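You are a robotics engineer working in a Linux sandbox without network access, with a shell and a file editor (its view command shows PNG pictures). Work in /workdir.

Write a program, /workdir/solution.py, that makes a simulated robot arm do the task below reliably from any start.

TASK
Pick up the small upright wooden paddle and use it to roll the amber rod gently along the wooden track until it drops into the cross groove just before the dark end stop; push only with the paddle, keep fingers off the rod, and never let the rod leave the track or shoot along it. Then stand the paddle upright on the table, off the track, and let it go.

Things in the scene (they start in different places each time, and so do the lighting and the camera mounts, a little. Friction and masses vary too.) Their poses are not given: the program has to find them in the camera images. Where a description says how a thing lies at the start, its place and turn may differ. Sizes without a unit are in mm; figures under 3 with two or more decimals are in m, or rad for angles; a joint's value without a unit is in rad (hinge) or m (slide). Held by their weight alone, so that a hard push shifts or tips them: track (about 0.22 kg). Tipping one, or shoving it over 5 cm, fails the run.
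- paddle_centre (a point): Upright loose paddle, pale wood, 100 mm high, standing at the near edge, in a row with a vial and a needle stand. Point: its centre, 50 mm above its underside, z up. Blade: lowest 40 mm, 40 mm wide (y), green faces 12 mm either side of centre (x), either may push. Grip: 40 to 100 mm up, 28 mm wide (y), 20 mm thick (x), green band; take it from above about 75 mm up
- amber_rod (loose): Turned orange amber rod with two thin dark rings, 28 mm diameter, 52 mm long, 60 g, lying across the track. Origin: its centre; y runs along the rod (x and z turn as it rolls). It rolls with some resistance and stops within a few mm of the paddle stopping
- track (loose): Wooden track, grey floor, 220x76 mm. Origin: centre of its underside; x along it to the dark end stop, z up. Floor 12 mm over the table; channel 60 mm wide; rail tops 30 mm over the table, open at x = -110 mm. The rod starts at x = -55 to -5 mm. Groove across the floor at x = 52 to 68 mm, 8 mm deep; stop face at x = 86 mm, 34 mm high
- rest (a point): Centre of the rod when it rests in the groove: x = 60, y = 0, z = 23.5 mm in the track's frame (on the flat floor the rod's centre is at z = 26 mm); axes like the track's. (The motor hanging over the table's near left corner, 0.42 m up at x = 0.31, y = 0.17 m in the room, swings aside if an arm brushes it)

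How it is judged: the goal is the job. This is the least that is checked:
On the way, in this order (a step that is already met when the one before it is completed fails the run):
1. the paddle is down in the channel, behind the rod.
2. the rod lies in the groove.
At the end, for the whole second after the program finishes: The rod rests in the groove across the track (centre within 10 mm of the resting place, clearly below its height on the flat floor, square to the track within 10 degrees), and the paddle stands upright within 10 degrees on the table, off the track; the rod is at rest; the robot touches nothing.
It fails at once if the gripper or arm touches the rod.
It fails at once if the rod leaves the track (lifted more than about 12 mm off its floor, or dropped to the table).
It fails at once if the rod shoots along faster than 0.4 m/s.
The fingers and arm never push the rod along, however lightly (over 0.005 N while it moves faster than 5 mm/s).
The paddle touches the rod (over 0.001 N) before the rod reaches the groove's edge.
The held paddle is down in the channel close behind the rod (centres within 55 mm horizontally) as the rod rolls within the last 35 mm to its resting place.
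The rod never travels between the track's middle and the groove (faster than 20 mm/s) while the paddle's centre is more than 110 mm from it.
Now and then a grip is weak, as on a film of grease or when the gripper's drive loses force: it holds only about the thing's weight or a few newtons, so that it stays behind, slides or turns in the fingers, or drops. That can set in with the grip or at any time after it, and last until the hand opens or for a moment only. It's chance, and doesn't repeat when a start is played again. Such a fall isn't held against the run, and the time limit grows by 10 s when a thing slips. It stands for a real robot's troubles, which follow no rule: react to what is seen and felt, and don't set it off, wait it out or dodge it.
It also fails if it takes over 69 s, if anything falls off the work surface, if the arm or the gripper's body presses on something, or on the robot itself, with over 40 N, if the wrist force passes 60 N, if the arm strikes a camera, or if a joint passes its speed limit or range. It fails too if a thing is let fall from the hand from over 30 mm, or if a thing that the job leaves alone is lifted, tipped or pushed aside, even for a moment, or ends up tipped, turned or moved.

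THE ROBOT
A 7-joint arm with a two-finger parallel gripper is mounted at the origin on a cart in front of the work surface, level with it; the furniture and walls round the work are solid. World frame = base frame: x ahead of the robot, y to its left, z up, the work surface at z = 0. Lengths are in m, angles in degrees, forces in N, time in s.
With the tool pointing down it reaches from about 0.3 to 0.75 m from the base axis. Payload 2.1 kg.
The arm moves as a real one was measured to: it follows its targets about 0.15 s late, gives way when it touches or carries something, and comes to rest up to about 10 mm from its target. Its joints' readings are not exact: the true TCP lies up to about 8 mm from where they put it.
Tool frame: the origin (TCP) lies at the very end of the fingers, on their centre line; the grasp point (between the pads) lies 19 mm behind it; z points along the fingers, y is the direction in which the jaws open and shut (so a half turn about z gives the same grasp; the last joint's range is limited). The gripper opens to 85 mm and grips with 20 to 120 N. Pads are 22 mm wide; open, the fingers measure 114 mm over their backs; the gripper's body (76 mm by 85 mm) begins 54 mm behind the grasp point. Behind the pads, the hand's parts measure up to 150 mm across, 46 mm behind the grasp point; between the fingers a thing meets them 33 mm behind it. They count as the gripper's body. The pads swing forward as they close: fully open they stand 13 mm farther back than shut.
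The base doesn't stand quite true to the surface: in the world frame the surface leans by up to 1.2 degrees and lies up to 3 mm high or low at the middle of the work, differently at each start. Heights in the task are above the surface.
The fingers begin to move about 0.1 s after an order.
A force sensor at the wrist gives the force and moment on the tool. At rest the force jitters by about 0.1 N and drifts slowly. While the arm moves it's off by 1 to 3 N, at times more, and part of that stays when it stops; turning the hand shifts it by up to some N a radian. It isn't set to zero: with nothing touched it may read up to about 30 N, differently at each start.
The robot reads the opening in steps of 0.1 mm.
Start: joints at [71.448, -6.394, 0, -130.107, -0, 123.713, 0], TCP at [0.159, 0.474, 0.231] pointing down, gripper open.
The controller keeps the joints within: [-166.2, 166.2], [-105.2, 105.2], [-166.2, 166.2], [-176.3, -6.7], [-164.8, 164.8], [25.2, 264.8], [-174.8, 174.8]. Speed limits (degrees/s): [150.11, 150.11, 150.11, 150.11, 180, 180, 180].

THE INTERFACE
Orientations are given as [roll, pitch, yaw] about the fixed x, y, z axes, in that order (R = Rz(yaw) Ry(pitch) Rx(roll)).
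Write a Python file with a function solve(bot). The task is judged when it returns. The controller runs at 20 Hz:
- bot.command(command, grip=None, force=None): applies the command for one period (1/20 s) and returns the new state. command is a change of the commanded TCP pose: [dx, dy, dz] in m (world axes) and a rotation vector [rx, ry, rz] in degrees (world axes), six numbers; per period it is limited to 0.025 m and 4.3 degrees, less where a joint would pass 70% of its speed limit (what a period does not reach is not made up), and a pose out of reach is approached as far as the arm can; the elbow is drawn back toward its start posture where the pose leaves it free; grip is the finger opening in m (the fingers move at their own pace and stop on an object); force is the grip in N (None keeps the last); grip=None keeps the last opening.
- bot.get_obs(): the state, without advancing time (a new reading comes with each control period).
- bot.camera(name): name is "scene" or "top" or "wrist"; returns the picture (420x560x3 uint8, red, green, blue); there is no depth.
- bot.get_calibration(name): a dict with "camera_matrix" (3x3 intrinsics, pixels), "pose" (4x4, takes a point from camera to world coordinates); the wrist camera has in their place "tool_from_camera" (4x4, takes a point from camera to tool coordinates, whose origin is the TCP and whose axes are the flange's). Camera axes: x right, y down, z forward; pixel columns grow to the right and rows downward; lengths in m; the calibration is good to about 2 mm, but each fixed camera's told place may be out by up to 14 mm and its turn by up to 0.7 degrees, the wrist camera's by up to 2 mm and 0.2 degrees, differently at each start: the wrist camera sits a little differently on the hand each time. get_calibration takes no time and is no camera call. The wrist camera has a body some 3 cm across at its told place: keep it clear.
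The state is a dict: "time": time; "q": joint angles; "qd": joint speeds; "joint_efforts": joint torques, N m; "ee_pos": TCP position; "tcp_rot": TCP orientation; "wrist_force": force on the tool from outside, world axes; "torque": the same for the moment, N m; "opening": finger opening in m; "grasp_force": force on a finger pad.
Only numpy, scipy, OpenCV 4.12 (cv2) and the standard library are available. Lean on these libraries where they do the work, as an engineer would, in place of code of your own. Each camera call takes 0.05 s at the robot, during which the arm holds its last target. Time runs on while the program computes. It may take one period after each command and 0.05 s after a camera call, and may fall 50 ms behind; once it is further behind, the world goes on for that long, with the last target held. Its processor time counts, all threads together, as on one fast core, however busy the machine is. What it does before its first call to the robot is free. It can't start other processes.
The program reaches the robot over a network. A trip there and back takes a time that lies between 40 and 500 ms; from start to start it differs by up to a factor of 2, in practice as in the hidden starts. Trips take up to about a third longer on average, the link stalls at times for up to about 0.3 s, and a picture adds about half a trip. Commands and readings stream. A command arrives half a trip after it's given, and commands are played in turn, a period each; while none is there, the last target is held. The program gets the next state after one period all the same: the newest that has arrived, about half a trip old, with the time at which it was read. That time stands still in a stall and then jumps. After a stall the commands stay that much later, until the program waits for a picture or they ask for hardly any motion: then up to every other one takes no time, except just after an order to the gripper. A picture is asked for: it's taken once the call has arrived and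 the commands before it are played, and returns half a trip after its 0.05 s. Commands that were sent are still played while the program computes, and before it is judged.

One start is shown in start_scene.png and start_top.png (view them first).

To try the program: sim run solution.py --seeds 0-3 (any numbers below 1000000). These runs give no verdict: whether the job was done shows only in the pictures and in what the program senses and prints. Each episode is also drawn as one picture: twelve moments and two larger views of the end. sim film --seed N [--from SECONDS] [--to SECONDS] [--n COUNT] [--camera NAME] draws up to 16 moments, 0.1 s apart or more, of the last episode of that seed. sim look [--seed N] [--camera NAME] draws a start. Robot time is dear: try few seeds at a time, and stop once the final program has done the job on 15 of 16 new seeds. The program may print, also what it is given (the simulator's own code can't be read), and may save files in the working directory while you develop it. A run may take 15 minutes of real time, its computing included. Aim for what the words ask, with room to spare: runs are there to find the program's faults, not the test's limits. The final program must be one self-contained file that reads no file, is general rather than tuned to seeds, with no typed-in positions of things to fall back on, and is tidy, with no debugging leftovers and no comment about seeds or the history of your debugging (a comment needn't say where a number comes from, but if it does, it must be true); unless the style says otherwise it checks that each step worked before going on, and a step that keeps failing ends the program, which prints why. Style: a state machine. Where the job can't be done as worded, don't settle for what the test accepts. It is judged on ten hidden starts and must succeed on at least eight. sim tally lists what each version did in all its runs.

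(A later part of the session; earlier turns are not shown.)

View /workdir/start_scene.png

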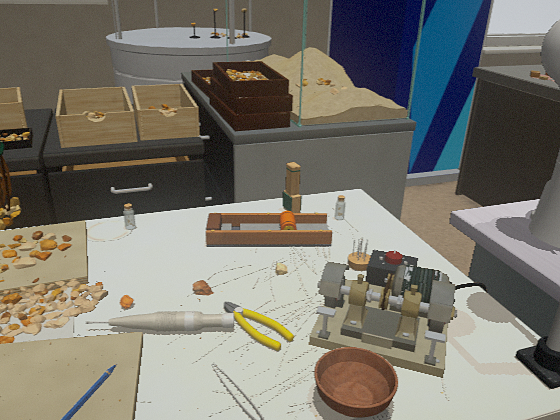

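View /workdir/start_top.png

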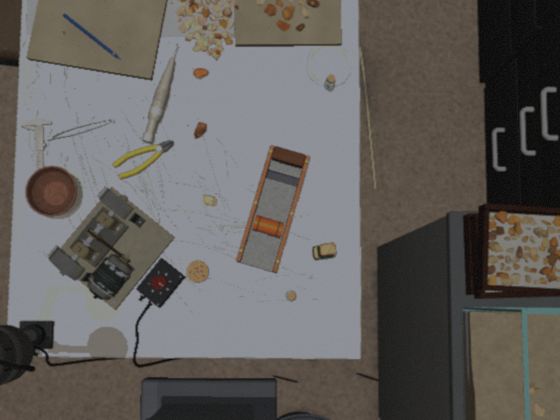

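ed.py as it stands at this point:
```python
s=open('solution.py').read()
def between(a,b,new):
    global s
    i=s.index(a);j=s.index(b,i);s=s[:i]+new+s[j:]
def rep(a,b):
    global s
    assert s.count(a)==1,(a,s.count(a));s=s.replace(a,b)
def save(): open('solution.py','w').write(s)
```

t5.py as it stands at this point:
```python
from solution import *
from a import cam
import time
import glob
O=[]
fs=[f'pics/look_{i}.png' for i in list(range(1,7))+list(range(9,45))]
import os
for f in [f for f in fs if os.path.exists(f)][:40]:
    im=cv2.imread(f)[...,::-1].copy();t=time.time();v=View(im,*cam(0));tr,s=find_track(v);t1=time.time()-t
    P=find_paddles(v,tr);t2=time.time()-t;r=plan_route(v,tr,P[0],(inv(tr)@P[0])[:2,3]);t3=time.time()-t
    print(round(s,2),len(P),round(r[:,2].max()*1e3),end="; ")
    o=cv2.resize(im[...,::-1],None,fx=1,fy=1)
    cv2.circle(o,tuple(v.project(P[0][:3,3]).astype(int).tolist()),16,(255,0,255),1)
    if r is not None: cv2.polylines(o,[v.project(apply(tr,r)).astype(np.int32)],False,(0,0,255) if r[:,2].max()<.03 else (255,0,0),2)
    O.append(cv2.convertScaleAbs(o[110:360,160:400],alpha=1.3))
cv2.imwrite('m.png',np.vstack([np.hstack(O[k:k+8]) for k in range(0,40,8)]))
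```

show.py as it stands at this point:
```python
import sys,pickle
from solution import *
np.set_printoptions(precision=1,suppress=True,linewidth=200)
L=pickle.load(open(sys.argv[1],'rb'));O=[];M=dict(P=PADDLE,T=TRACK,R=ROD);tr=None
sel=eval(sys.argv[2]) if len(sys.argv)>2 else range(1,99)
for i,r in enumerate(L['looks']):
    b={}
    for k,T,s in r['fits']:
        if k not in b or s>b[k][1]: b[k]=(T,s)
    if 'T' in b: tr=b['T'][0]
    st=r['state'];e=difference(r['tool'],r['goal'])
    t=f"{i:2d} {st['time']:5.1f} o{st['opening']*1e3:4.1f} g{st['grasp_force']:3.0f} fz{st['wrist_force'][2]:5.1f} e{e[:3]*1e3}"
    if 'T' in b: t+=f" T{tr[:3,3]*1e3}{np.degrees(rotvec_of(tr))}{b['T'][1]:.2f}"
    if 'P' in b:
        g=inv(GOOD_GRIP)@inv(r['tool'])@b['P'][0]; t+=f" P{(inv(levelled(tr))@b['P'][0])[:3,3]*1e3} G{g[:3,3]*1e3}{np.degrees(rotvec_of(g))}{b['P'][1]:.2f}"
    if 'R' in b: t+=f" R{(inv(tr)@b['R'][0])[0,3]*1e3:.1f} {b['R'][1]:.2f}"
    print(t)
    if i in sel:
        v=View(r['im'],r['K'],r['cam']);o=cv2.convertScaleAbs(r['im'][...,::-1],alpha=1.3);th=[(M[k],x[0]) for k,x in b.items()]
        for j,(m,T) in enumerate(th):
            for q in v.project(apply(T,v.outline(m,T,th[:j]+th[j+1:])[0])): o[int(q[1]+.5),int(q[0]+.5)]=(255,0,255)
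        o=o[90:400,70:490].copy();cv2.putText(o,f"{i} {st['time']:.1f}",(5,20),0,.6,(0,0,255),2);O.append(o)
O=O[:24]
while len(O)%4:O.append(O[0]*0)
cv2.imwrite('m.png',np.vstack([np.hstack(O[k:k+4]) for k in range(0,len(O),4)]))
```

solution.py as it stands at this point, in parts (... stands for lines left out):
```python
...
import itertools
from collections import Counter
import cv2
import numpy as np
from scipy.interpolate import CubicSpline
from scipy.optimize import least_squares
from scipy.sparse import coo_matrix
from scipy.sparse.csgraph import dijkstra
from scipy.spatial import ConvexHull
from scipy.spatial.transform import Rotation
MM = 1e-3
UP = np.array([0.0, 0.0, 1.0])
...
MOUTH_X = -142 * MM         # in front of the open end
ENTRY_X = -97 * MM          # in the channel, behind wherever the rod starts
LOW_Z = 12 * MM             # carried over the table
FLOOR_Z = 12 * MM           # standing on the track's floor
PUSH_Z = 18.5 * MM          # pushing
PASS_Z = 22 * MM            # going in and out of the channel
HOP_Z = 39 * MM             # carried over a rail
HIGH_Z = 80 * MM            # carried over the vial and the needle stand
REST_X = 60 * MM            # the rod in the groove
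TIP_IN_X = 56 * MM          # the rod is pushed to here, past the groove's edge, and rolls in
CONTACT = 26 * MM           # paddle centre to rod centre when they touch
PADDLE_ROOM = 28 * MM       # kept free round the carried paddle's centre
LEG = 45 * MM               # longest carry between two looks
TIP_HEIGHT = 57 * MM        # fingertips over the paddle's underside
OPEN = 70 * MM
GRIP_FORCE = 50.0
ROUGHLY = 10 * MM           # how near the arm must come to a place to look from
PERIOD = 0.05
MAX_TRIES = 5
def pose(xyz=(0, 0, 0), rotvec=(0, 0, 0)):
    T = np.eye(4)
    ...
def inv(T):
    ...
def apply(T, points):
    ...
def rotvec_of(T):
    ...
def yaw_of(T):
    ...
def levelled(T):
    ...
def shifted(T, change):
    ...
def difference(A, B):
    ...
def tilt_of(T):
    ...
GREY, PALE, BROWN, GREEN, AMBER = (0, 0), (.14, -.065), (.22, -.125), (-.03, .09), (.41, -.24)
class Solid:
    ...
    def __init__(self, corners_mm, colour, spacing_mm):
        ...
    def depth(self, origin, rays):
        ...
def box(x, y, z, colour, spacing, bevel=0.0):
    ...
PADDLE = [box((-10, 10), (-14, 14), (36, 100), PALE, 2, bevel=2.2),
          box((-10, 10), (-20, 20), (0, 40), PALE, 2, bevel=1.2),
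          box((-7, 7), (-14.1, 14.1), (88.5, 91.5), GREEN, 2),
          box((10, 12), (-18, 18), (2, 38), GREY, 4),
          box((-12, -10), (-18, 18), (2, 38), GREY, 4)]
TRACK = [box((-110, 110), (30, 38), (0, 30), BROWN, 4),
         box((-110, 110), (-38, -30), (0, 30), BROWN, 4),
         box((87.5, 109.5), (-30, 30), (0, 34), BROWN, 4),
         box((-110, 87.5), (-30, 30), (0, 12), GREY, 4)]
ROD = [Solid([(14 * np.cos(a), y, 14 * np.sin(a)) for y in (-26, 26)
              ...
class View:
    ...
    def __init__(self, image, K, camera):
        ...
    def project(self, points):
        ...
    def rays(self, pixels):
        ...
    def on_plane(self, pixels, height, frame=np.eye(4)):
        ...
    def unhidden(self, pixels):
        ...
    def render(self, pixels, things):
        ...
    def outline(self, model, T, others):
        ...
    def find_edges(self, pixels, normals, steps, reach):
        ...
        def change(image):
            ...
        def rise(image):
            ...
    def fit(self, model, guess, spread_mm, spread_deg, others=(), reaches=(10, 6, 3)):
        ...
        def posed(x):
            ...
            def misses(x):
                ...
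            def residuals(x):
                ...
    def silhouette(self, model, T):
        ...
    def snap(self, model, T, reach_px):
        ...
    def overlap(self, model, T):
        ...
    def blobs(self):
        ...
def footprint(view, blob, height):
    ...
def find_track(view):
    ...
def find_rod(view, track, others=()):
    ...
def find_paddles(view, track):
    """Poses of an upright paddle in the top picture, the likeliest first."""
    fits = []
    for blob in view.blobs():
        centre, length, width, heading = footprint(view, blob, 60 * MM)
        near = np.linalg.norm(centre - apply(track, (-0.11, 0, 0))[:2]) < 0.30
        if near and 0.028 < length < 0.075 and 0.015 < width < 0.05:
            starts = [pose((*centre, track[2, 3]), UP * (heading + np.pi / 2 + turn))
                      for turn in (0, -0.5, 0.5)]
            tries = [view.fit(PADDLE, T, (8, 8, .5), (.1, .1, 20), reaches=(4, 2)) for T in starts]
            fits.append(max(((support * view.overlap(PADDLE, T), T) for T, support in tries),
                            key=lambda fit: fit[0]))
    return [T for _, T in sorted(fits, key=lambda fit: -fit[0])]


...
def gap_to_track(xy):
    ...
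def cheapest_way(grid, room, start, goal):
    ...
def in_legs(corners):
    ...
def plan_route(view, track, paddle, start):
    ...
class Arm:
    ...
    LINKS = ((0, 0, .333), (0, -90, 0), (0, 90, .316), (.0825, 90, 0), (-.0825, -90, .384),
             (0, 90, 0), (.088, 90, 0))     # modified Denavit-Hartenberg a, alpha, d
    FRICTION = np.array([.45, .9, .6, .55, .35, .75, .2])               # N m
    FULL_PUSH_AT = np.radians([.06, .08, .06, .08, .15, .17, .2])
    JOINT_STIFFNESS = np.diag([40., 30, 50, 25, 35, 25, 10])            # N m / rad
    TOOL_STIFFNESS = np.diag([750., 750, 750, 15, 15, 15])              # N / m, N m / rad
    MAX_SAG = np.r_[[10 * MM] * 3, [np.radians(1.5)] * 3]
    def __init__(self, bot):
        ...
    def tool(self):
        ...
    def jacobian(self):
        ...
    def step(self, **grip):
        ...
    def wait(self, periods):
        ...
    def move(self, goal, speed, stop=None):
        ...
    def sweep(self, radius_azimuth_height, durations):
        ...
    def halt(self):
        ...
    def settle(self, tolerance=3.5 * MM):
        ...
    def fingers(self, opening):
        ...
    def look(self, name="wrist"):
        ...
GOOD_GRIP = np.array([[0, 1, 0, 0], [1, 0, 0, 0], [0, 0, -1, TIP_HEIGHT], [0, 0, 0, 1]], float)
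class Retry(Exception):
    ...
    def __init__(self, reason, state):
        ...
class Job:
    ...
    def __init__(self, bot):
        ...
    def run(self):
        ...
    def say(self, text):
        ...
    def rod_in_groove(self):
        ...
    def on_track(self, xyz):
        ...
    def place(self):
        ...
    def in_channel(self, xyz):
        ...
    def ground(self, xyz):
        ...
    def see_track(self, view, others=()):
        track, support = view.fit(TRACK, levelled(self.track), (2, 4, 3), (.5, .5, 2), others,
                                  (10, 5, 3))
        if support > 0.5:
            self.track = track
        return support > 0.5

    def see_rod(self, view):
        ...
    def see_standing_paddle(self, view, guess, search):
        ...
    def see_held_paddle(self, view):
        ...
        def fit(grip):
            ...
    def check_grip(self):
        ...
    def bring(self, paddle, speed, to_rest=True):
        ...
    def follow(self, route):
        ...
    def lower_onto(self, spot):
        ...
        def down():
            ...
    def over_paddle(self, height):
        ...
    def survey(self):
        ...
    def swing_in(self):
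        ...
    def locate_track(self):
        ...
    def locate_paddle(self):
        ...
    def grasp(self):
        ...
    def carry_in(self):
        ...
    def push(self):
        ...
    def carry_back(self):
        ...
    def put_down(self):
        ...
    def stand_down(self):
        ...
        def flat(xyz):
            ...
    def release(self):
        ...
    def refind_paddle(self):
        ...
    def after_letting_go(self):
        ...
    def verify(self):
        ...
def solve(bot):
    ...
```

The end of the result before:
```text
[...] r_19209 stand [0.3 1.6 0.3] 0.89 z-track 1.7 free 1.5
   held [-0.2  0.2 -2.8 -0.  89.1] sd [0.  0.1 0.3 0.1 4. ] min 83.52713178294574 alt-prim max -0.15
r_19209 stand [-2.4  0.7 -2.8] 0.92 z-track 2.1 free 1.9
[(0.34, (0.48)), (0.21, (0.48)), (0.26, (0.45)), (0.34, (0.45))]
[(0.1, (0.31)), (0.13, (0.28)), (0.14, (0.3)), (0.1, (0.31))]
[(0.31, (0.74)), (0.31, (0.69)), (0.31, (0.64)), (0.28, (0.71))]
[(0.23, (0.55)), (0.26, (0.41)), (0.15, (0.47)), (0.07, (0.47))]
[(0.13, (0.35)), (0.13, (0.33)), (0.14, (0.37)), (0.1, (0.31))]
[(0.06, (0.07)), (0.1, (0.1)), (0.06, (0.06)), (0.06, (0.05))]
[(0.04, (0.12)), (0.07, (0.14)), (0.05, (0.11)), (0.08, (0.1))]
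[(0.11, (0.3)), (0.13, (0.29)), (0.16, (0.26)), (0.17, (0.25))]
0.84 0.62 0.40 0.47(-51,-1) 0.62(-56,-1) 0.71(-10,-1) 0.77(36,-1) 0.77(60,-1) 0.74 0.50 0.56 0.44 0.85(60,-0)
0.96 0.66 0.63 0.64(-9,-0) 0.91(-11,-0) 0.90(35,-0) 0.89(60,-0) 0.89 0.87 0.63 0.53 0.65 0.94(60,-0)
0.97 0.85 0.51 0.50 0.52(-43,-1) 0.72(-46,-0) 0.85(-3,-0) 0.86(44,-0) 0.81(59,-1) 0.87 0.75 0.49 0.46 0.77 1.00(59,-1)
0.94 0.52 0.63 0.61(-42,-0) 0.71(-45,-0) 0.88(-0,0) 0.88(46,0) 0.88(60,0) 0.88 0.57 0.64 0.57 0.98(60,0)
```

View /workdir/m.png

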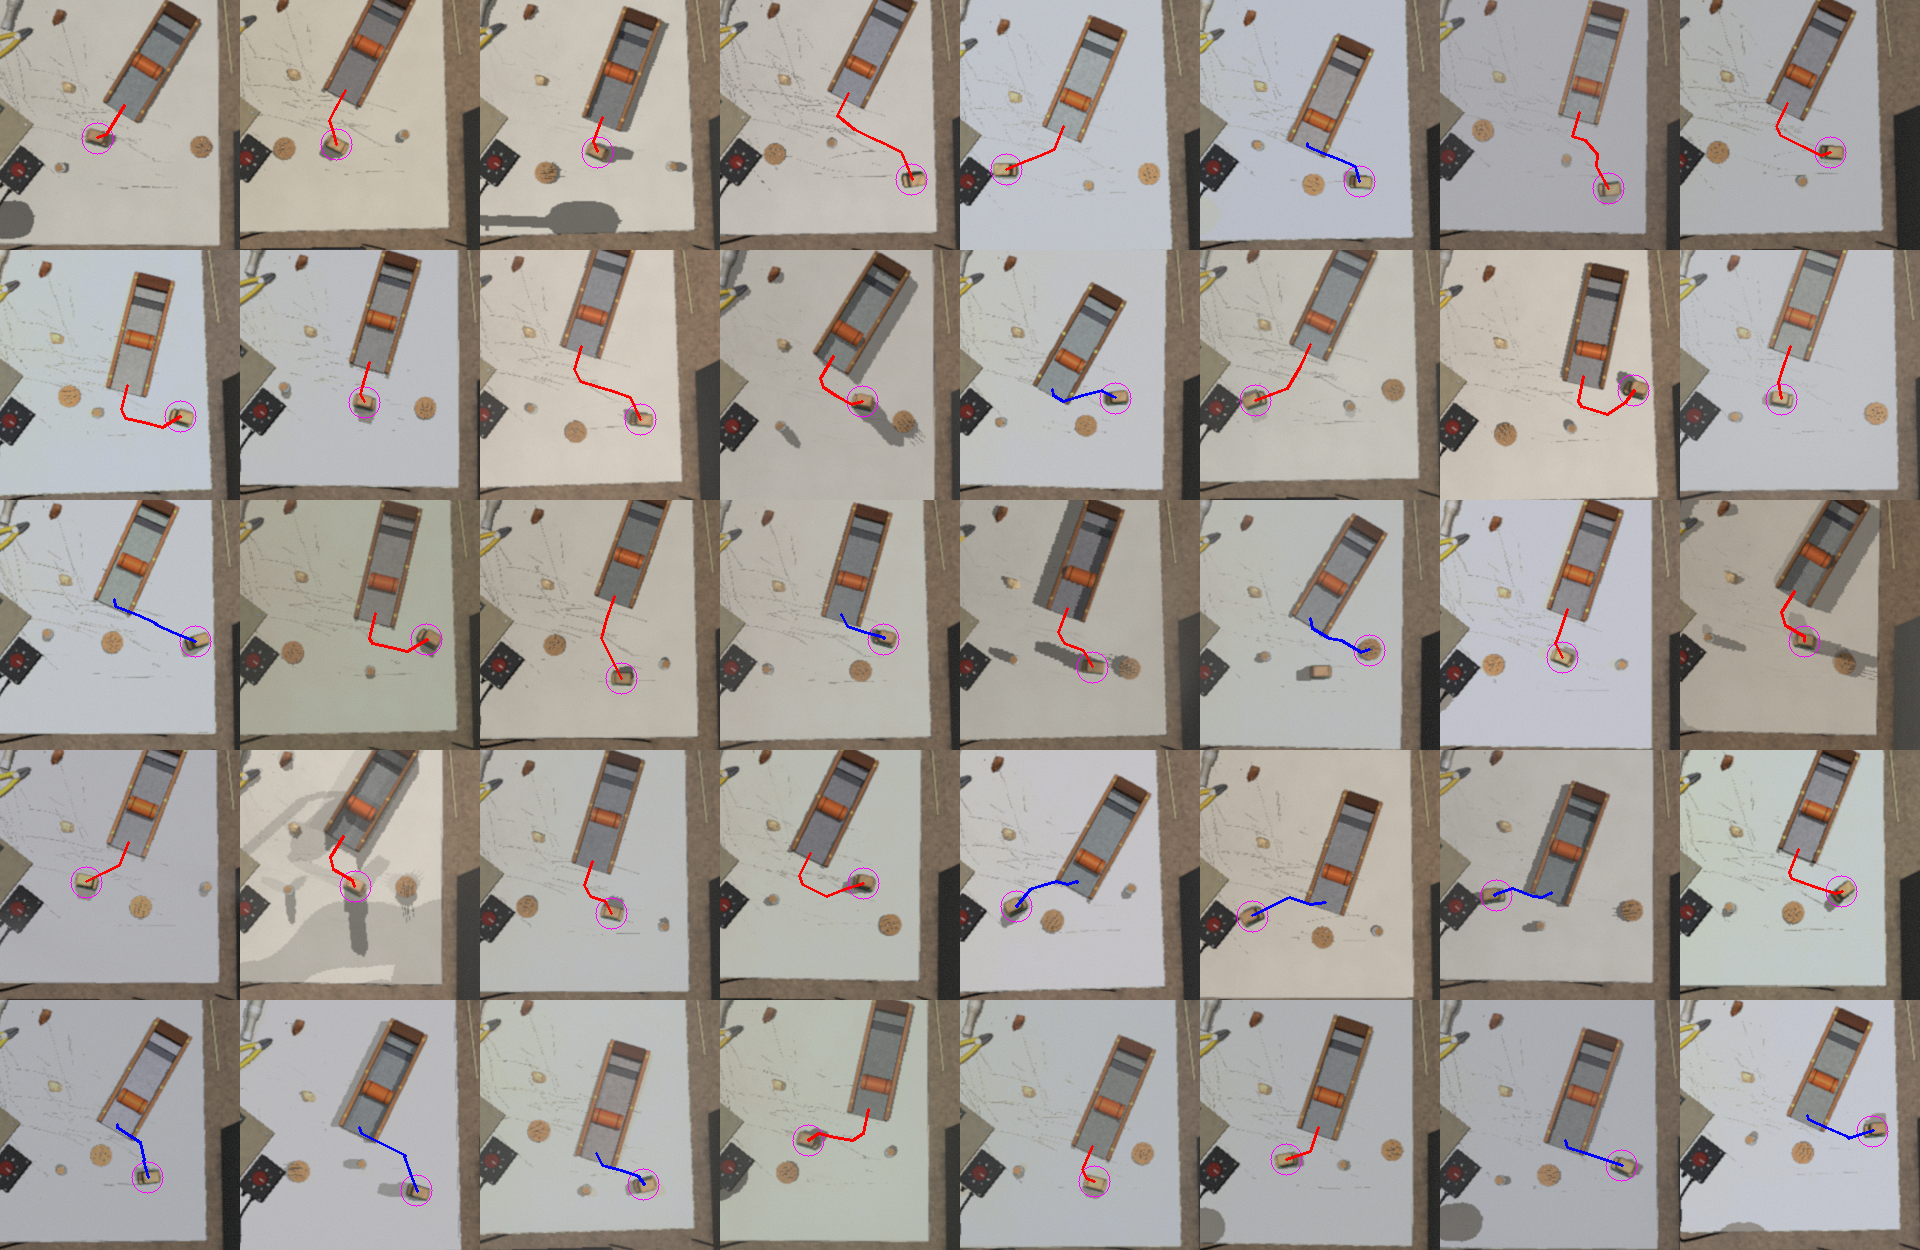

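```bash
cd /workdir; python3 - <<'E'
from ed import *
rep("""            fits.append(max(((support * view.overlap(PADDLE, T), T) for T, support in tries),
                            key=lambda fit: fit[0]))""","""            T, support = max(tries, key=lambda fit: fit[1])
            oblong = min(length / width, 1.4)       # the needle stand is round
            fits.append((support * view.overlap(PADDLE, T) * oblong, T))""")
rep("""        if support > 0.5:
            self.track = track
        return support > 0.5""","""        if support > 0.42:
            self.track = track
        return support > 0.42""")
save()
E
python3 t5.py >/dev/null; cp m.png m3.png
cat > inj.py <<'E'

_step=Arm.step; _run=Job.run; _J={}
def _run2(s): _J['j']=s; _J['done']=set(); _J['n']=0; _run(s)
Job.run=_run2
def _step2(s,**k):
    j=_J['j']
    if j.paddle is not None and 17e-3<s.state['opening']<23e-3 and not k and _J['n']==0:
        p=apply(inv(levelled(j.track)),(s.tool@j.grip)[:3,3])
        for name,c in CASES:
            if name not in _J['done'] and c(j,p):
                _J['done'].add(name);_J['n']=7;print('   INJECT',name,s.state['time'],(p*1e3).round());k=dict(grip=0.0225);break
    elif _J['n']:
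        _J['n']-=1
        if _J['n']==0:k=dict(grip=0.0)
    _step(s,**k)
Arm.step=_step2
E
(cat solution.py inj.py; echo "CASES=[('table',lambda j,p:p[2]>.007 and abs(p[1])<.06 and p[0]<-.12),('push',lambda j,p:p[0]>-.02)]"; cat rec.py) > dev.py; sim run dev.py --seeds 7 | tee out.txt
(cat solution.py inj.py; echo "CASES=[('rail',lambda j,p:p[2]>.034 and abs(p[1])<.05)]"; cat rec.py) > dev.py; sim run dev.py --seeds 12 | tee -a out.txt
 for f in $(grep -o 'd/r_.*pkl' out.txt); do python3 show.py $f; done
```

View /workdir/m3.png

View /workdir/m.png

```text
seed 7: ran (53.2 s, 1.66 s of it while the program computed)
  peaks (forces smoothed over 0.04 s; joint_speed as a share of its limit): {'wrist_N': 7.2, 'joint_speed': 0.57}
  printed:
      0.0 s  survey
      0.1 s  swing_in
      4.7 s  locate_track
      6.2 s  locate_paddle
      8.4 s  grasp
     11.9 s  carry_in
       INJECT table 15.9083 [-154.  -58.   10.]
     16.1 s  carry_in failed: weak grip: 0 N, paddle moved 2 mm and 0 deg
     16.1 s  stand_down
     17.6 s  release
     18.5 s  grasp
     20.6 s  carry_in
     25.6 s  push
     26.4 s    paddle at -99.6 mm, rod at -40.7 mm
     27.5 s    paddle at -70.7 mm, rod at -42.6 mm
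     29.7 s    paddle at -24.9 mm, rod at 6.2 mm
       INJECT push 30.3667 [-19.  -1.  21.]
     31.7 s  push failed: weak grip: 51 N, paddle moved 8 mm and 1 deg
     31.7 s  stand_down
     33.5 s  release
     34.4 s  grasp
     37.1 s  push
     38.8 s    paddle at 16.6 mm, rod at 59.3 mm
     38.8 s  carry_back
     46.8 s  put_down
     48.2 s  release
     49.1 s  verify
     51.8 s    rod at 59.2 mm
     51.8 s  done: the rod is in the groove and the paddle stands on the table
    d/r_87127.pkl
seed 7 drawn, picture: /workdir/pics/film_8_7.png
1 run
seed 12: ran (49.71 s, 1.55 s of it while the program computed)
  peaks (forces smoothed over 0.04 s; joint_speed as a share of its limit): {'wrist_N': 3.97, 'joint_speed': 0.48}
  printed:
      0.0 s  survey
      0.1 s  swing_in
      4.6 s  locate_track
      6.1 s  locate_paddle
      8.2 s  grasp
     11.1 s  carry_in
       INJECT rail 16.7583 [-88. -50.  37.]
     17.2 s  carry_in failed: weak grip: 0 N, paddle moved 15 mm and 3 deg
     17.2 s  stand_down
     21.0 s  release
     21.8 s  grasp
     24.6 s  push
     26.4 s    paddle at -98.7 mm, rod at -39.5 mm
     27.6 s    paddle at -72.2 mm, rod at -40.6 mm
     30.2 s    paddle at -28.7 mm, rod at 3.4 mm
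     32.3 s    paddle at 15.9 mm, rod at 48.3 mm
     33.6 s    paddle at 30.0 mm, rod at 59.0 mm
     33.6 s  carry_back
     43.1 s  put_down
     44.4 s  release
     45.3 s  verify
     48.3 s    rod at 59.4 mm
     48.3 s  done: the rod is in the groove and the paddle stands on the table
    d/r_50116.pkl
seed 12 drawn, picture: /workdir/pics/film_9_12.png
1 run
 0   0.1 o85.4 g  0 fz  0.8 e[0. 0. 0.] T[ 595.6 -194.3   -2. ][ -0.    0.  -26.6]0.98 P[-140.8 -107.7    0. ] G[ 471.9 -581.  -176.5][   0.     0.  -165.1]0.82
 1   6.2 o70.0 g  0 fz  0.8 e[-0.2  2.1 -2.9] T[ 597.8 -198.2    0.8][  0.5  -0.2 -27.5]0.95
 2   8.0 o70.0 g  0 fz  1.0 e[-0.8  3.4 -0.1] P[-142.  -111.6   -1.7] G[ -1.4  -7.9 -76.5][-0.6 -0.1  0.5]0.86
 3  10.4 o70.0 g  0 fz  0.8 e[-0.7 -1.  -0.9] P[-142.2 -107.3   -2.8] G[ 2.2  5.1 -0.2][-0.  -0.4 -0.5]0.94
 4  11.2 o70.0 g  0 fz  0.7 e[ 0.2  0.4 -0.4] P[-142.2 -107.9   -3.2] G[-0.4 -1.  -0. ][-0.2 -0.3 -0. ]0.91
 5  13.3 o19.4 g 49 fz -0.6 e[ 3.3 -0.8  0.6] P[-138.4 -106.1   10.8] G[ 0.3 -0.5  1.5][-0.   0.  -0.2]0.96
 6  14.1 o19.4 g 49 fz -0.6 e[1.5 2.  0.4] P[-141.5 -109.     9.3] G[ 0.2 -0.7  1.4][-0.2  0.1 -0.1]0.96
 7  14.7 o19.4 g 49 fz -0.8 e[-1.4  0.7 -3.4] P[-152.1 -104.3    5.6] G[ 0.3 -1.   1.4][-0.4  0.1 -0.2]0.96
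 8  15.3 o19.4 g 49 fz -0.5 e[-0.1  3.4 -2.5] P[-156.1  -77.2    7.2] G[ 0.2 -0.9  1.3][-0.3  0.1 -0.2]0.95
 9  16.1 o22.2 g  0 fz  0.9 e[2.2 2.6 0.7] P[-153.   -42.3   11.3] G[ 0.3 -0.6  1.4][-0.1  0.  -0.1]0.96
10  16.6 o22.5 g  0 fz  0.5 e[2.2 1.2 1.2] P[-153.6  -43.    -0. ] G[ -0.9  -0.1 -10.4][ 0.6 -0.  -0.9]0.96
11  18.5 o70.0 g  0 fz  0.9 e[-1.7 -0.7 -0. ] P[-152.6  -42.9   -2.8] G[  1.4   1.  -12.3][ 0.3 -0.4 -0.5]0.95
12  19.9 o70.0 g  0 fz  0.6 e[-1.2 -1.1  1.3] P[-152.7  -42.8   -2.5] G[ 0.6  1.9 -1. ][ 0.3 -0.2 -0.5]0.98
13  22.0 o19.4 g 49 fz -0.5 e[ 2.2 -0.7 -1.6] T[ 600.2 -195.4    1.4][  0.1   0.  -26.9]0.76 P[-151.   -45.5   10.2] G[0.4 0.9 0.5][ 0.5  0.1 -0.2]0.96
14  23.2 o19.4 g 49 fz -0.5 e[0.1 2.2 0.9] T[ 599.8 -197.3    0.6][  0.2  -0.  -27.1]0.70 P[-155.2   -9.3   14.2] G[0.3 1.2 0.6][ 0.7  0.1 -0. ]0.96
15  24.3 o19.4 g 49 fz -0.5 e[-1.4  0.1 -0.6] T[ 599.9 -196.8    0.5][  0.2  -0.1 -27.2]0.56 P[-143.    -1.8   23.3] G[0.3 1.3 0.8][ 0.8  0.1 -0.2]0.91
16  25.6 o19.4 g 49 fz -0.3 e[ 0.5 -0.6 -0.7] T[ 600.  -196.8    0.9][  0.1  -0.1 -27.3]0.31 P[-96.1  -1.8  22.5] G[0.2 0.4 0.5][ 0.2  0.  -0. ]0.92
17  26.4 o19.4 g 49 fz -0.5 e[-3.1  0.7  0.3] T[ 599.5 -196.6    0.9][  0.1  -0.1 -27.3]0.32 P[-98.9  -2.4  19.9] G[0.2 0.3 0.3][ 0.1  0.1 -0.1]0.95 R-40.2 0.96
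18  27.5 o19.4 g 49 fz -0.6 e[ 1.3 -0.9 -0.4] T[ 600.1 -197.8    2.1][  0.5  -0.2 -26.9]0.61 P[-70.5  -0.5  17.9] G[0.2 0.3 0.4][ 0.1  0.1 -0.1]0.90 R-42.6 1.00
19  29.7 o19.4 g 49 fz -0.5 e[-0.2 -0.4  1. ] T[ 599.9 -196.8    1. ][  0.3  -0.2 -27.4]0.72 P[-24.7  -3.2  22. ] G[0.2 0.2 0.4][ 0.   0.1 -0.1]0.88 R6.2 1.00
20  31.7 o19.4 g 51 fz  1.9 e[-0.4 -0.7  3.2] P[15.9 -1.  13.7] G[-0.3  1.8 -9. ][ 1.1  0.3 -0.2]0.93
21  32.4 o19.4 g 51 fz  3.6 e[-0.4 -0.6  3.1] P[15.9 -1.  13.6] G[-0.2  1.8 -9. ][ 1.1  0.3 -0.2]0.93
22  34.4 o70.0 g  0 fz  0.8 e[-0.9  2.8 -1.5] P[11.2  4.2 11.4] G[ 2.6  3.3 -8.6][ 0.6 -0.2  0.9]0.97
23  36.4 o70.0 g  0 fz  0.7 e[-2.  -0.7  0.2] P[11.2  4.2 11.5] G[ 1.8  2.  -0. ][ 0.4 -0.4 -0.3]0.86
24  38.8 o19.4 g 49 fz -0.8 e[ 4.2 -0.2 -0.7] T[ 599.  -196.3    1.1][  0.3  -0.2 -27.4]0.79 P[16.9 -0.3 19.2] G[ 0.3 -0.   1.6][ 0.2  0.  -0. ]0.92 R59.3 0.96
25  40.0 o19.4 g 49 fz -0.4 e[-3.   1.  -0.4] P[-43.6  -2.6  23.1] G[ 0.3 -0.1  1.5][ 0.1  0.1 -0. ]0.93
26  41.1 o19.4 g 49 fz -0.5 e[-3.7  1.  -0.5] P[-100.9   -2.6   22.4] G[0.3 0.1 0.8][ 0.   0.1 -0. ]0.87
27  43.4 o19.4 g 49 fz -0.6 e[-0.6  0.8  0.4] T[ 599.4 -196.5    0.8][  0.2  -0.1 -27.2]0.45 P[-143.1   -0.    24.8] G[0.4 0.7 2. ][ 0.8  0.  -0.1]0.89
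28  44.5 o19.4 g 49 fz -0.3 e[ 0.1 -0.5 -1.2] T[ 600.6 -196.     1.9][  0.2   0.  -27. ]0.82 P[-154.2  -14.4   10.5] G[0.4 0.4 1.8][0.5 0.  0. ]0.96
29  45.4 o19.4 g 49 fz -0.5 e[ 1.1 -3.7 -0.9] P[-151.   -50.2   11.1] G[0.4 0.6 1.8][0.6 0.  0. ]0.98
30  46.8 o19.4 g 49 fz -0.7 e[ 0.9 -0.9 -0.8] P[-152.6  -82.1   10.1] G[0.4 0.4 1.7][ 0.5 -0.   0.1]0.95
31  49.1 o70.0 g  0 fz  0.7 e[-0.5 -0.1  1.4] P[-155.5  -81.3   -4. ] G[-1.  1.  0.][ 0.5 -0.3  0.5]0.97
32  51.8 o70.0 g  0 fz  0.8 e[5.4 1.8 1.5] T[ 598.  -199.1    1.4][  0.5  -0.1 -27.6]0.95 R59.2 1.00
 0   0.1 o85.4 g  0 fz -2.4 e[ 0. -0.  0.] T[ 542.1 -146.1   -4. ][  0.   -0.  -28.3]0.98 P[ -55.7 -108.9    0. ] G[ 487.  -563.5 -178.4][   0.     0.  -153.2]0.84
 1   6.1 o70.0 g  0 fz -2.2 e[-0.5  2.4 -2.9] T[ 547.3 -161.8    3.1][  0.3  -0.2 -28.6]0.93
 2   7.8 o70.0 g  0 fz -2.3 e[-0.5  1.2 -1.5] P[ -58.4 -110.6   -0.3] G[ -2.6  -2.2 -73.8][-0.6 -0.2 -0.7]0.95
 3   9.7 o70.0 g  0 fz -2.4 e[-2.7 -1.8 -0.1] P[ -58.8 -106.8   -0.3] G[5.4 4.9 0.2][-0.  -0.7 -0.8]0.63
 4  10.4 o70.0 g  0 fz -2.4 e[-0.3 -0.3 -0.4] P[ -59.1 -107.7   -0.7] G[-0.4 -0.4 -0. ][-0.1 -0.2  0.5]0.65
 5  12.3 o19.4 g 49 fz -3.8 e[ 2.2 -0.1  0. ] P[ -55.3 -108.8   11.9] G[-0.1 -3.1  0.6][-1.4 -0.2  0. ]0.96
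 6  13.7 o19.4 g 49 fz -3.9 e[-0.7  1.1 -0.1] T[ 547.8 -160.5    5.3][ -0.1  -0.2 -26.7]0.62 P[-62.1 -81.1   9.6] G[-0.4 -3.2  0.4][-1.5  0.2 -0.1]0.79
 7  15.5 o19.4 g 49 fz -3.8 e[-1.9 -1.5 -1. ] T[ 547.5 -161.4    4.9][  0.1  -0.2 -26.9]0.64 P[-58.9 -81.8  38.1] G[-0.2 -3.   0.1][-1.4 -0.  -0.1]0.91
 8  16.4 o19.4 g 49 fz -3.8 e[-0.6  1.7 -1.3] P[-83.4 -52.7  37.5] G[-0.1 -2.9  0.2][-1.4 -0.1 -0. ]0.94
 9  17.2 o22.5 g  0 fz -2.6 e[0.1 1.4 0.7] P[-104.9  -30.4   25.3] G[  1.3  -7.1 -13.9][-2.6 -0.2  0.3]0.74
10  18.1 o19.3 g 50 fz -1.6 e[-0.4 -0.   1.6] P[-104.9  -31.5   24.2] G[  1.   -6.8 -15.9][-1.3 -0.3  0.1]0.92
11  21.8 o70.0 g  0 fz -2.2 e[-1.1  1.1  1.3] P[-100.8   -0.2    8.8] G[ -1.   -7.5 -14.2][-1.4 -0.6  3.8]0.85
12  23.1 o70.0 g  0 fz -2.3 e[-0.8  2.3  1.6] P[-100.7    0.9    8. ] G[ 2.  -1.2 -2.5][-0.5 -0.3  0.4]0.88
13  23.9 o70.0 g  0 fz -2.3 e[-1.4  1.4  1.6] P[-100.7    1.1    7.5] G[ 2.2 -0.9 -2. ][-0.3 -0.4  0.3]0.92
14  26.4 o19.4 g 50 fz -3.9 e[ 1.2 -1.3 -0.5] T[ 548.  -160.1    3. ][  0.4  -0.1 -27.6]0.38 P[-98.5  -4.6  21.4] G[-0.1 -2.2 -0.5][-1.1 -0.1  0.2]0.97 R-39.4 1.00
15  27.6 o19.4 g 50 fz -3.9 e[-1.3 -0.8  0.1] T[ 548.6 -161.2    4.6][  0.4  -0.2 -27.8]0.64 P[-72.2  -4.5  20.4] G[-0.1 -2.3 -0.4][-1.2 -0.1 -0. ]0.82 R-40.6 1.00
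16  30.2 o19.4 g 50 fz -3.9 e[-1.6  1.2  1. ] T[ 548.4 -160.4    3.3][  0.4  -0.2 -27.9]0.85 P[-28.7  -2.1  22.1] G[-0.  -2.4 -0.6][-1.3 -0.2  0. ]0.89 R3.4 1.00
17  32.3 o19.4 g 50 fz -3.6 e[-0.9 -0.   0.5] T[ 548.3 -159.4    1.8][  0.5  -0.4 -28. ]0.89 P[15.7 -3.  22.1] G[-0.1 -2.5 -0.3][-1.2 -0.1  0.1]0.88 R48.3 1.00
18  33.6 o19.4 g 50 fz -3.9 e[-0.6 -0.5 -0. ] T[ 548.3 -159.1    1.4][  0.5  -0.4 -28. ]0.93 P[29.8 -2.6 20.3] G[-0.1 -2.3 -0.6][-1.3 -0.1  0.1]0.90 R59.0 1.00
19  34.9 o19.4 g 50 fz -3.9 e[-2.6  0.1 -2.1] P[-36.3  -2.8  21.5] G[-0.  -2.4 -0.5][-1.2 -0.2  0.1]0.92
20  36.9 o19.4 g 50 fz -3.8 e[-1.7 -0.6 -0.7] T[ 546.4 -159.     2.3][  0.5  -0.3 -27.9]0.65 P[-96.8  -1.9  21.8] G[-0.  -2.4 -0.5][-1.3 -0.1  0. ]0.98
21  37.9 o19.4 g 50 fz -3.8 e[ 2.7 -1.   1.3] T[ 546.  -159.2    2.3][  0.5  -0.2 -28. ]0.61 P[-93.5  -0.7  41.8] G[ 0.1 -2.2 -0.5][-1.1 -0.2  0. ]0.94
22  38.7 o19.4 g 50 fz -3.6 e[-1.8  0.1 -1.1] P[-108.   -10.2   39.5] G[-0.1 -2.2 -0.4][-1.  -0.1  0. ]0.96
23  39.2 o19.4 g 50 fz -3.9 e[-2.1 -1.9 -2.3] P[-107.7  -32.7   38.4] G[-0.2 -2.9 -0.3][-1.4  0.  -0. ]0.92
24  40.0 o19.4 g 50 fz -4.2 e[ 0.6 -1.7  0.4] P[-80.5 -56.5  41. ] G[ 0.  -2.  -0.4][-0.9 -0.1  0.1]0.96
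25  41.2 o19.4 g 50 fz -3.7 e[ 0.3 -0.6 -0.9] T[ 547.1 -159.2    5.2][ -0.   -0.1 -27.8]0.62 P[-58.9 -81.6  36. ] G[-0.1 -1.8 -1.2][-1.1  0.   0. ]0.90
26  43.1 o19.4 g 50 fz -4.0 e[-1.8  1.9  0.2] P[ -61.5 -110.9   11.3] G[-0.2 -2.1 -0.1][-0.9  0.   0. ]0.96
27  45.3 o70.0 g  0 fz -2.3 e[-0.3  1.3  1.1] P[ -61.7 -110.7   -2. ] G[-2.2 -2.2  0.3][-0.5 -0.3  2.3]0.82
28  48.3 o70.0 g  0 fz -2.2 e[5.1 2.7 1.8] T[ 547.  -161.5    3.4][  0.3  -0.2 -28.4]0.98 R59.4 1.00
```

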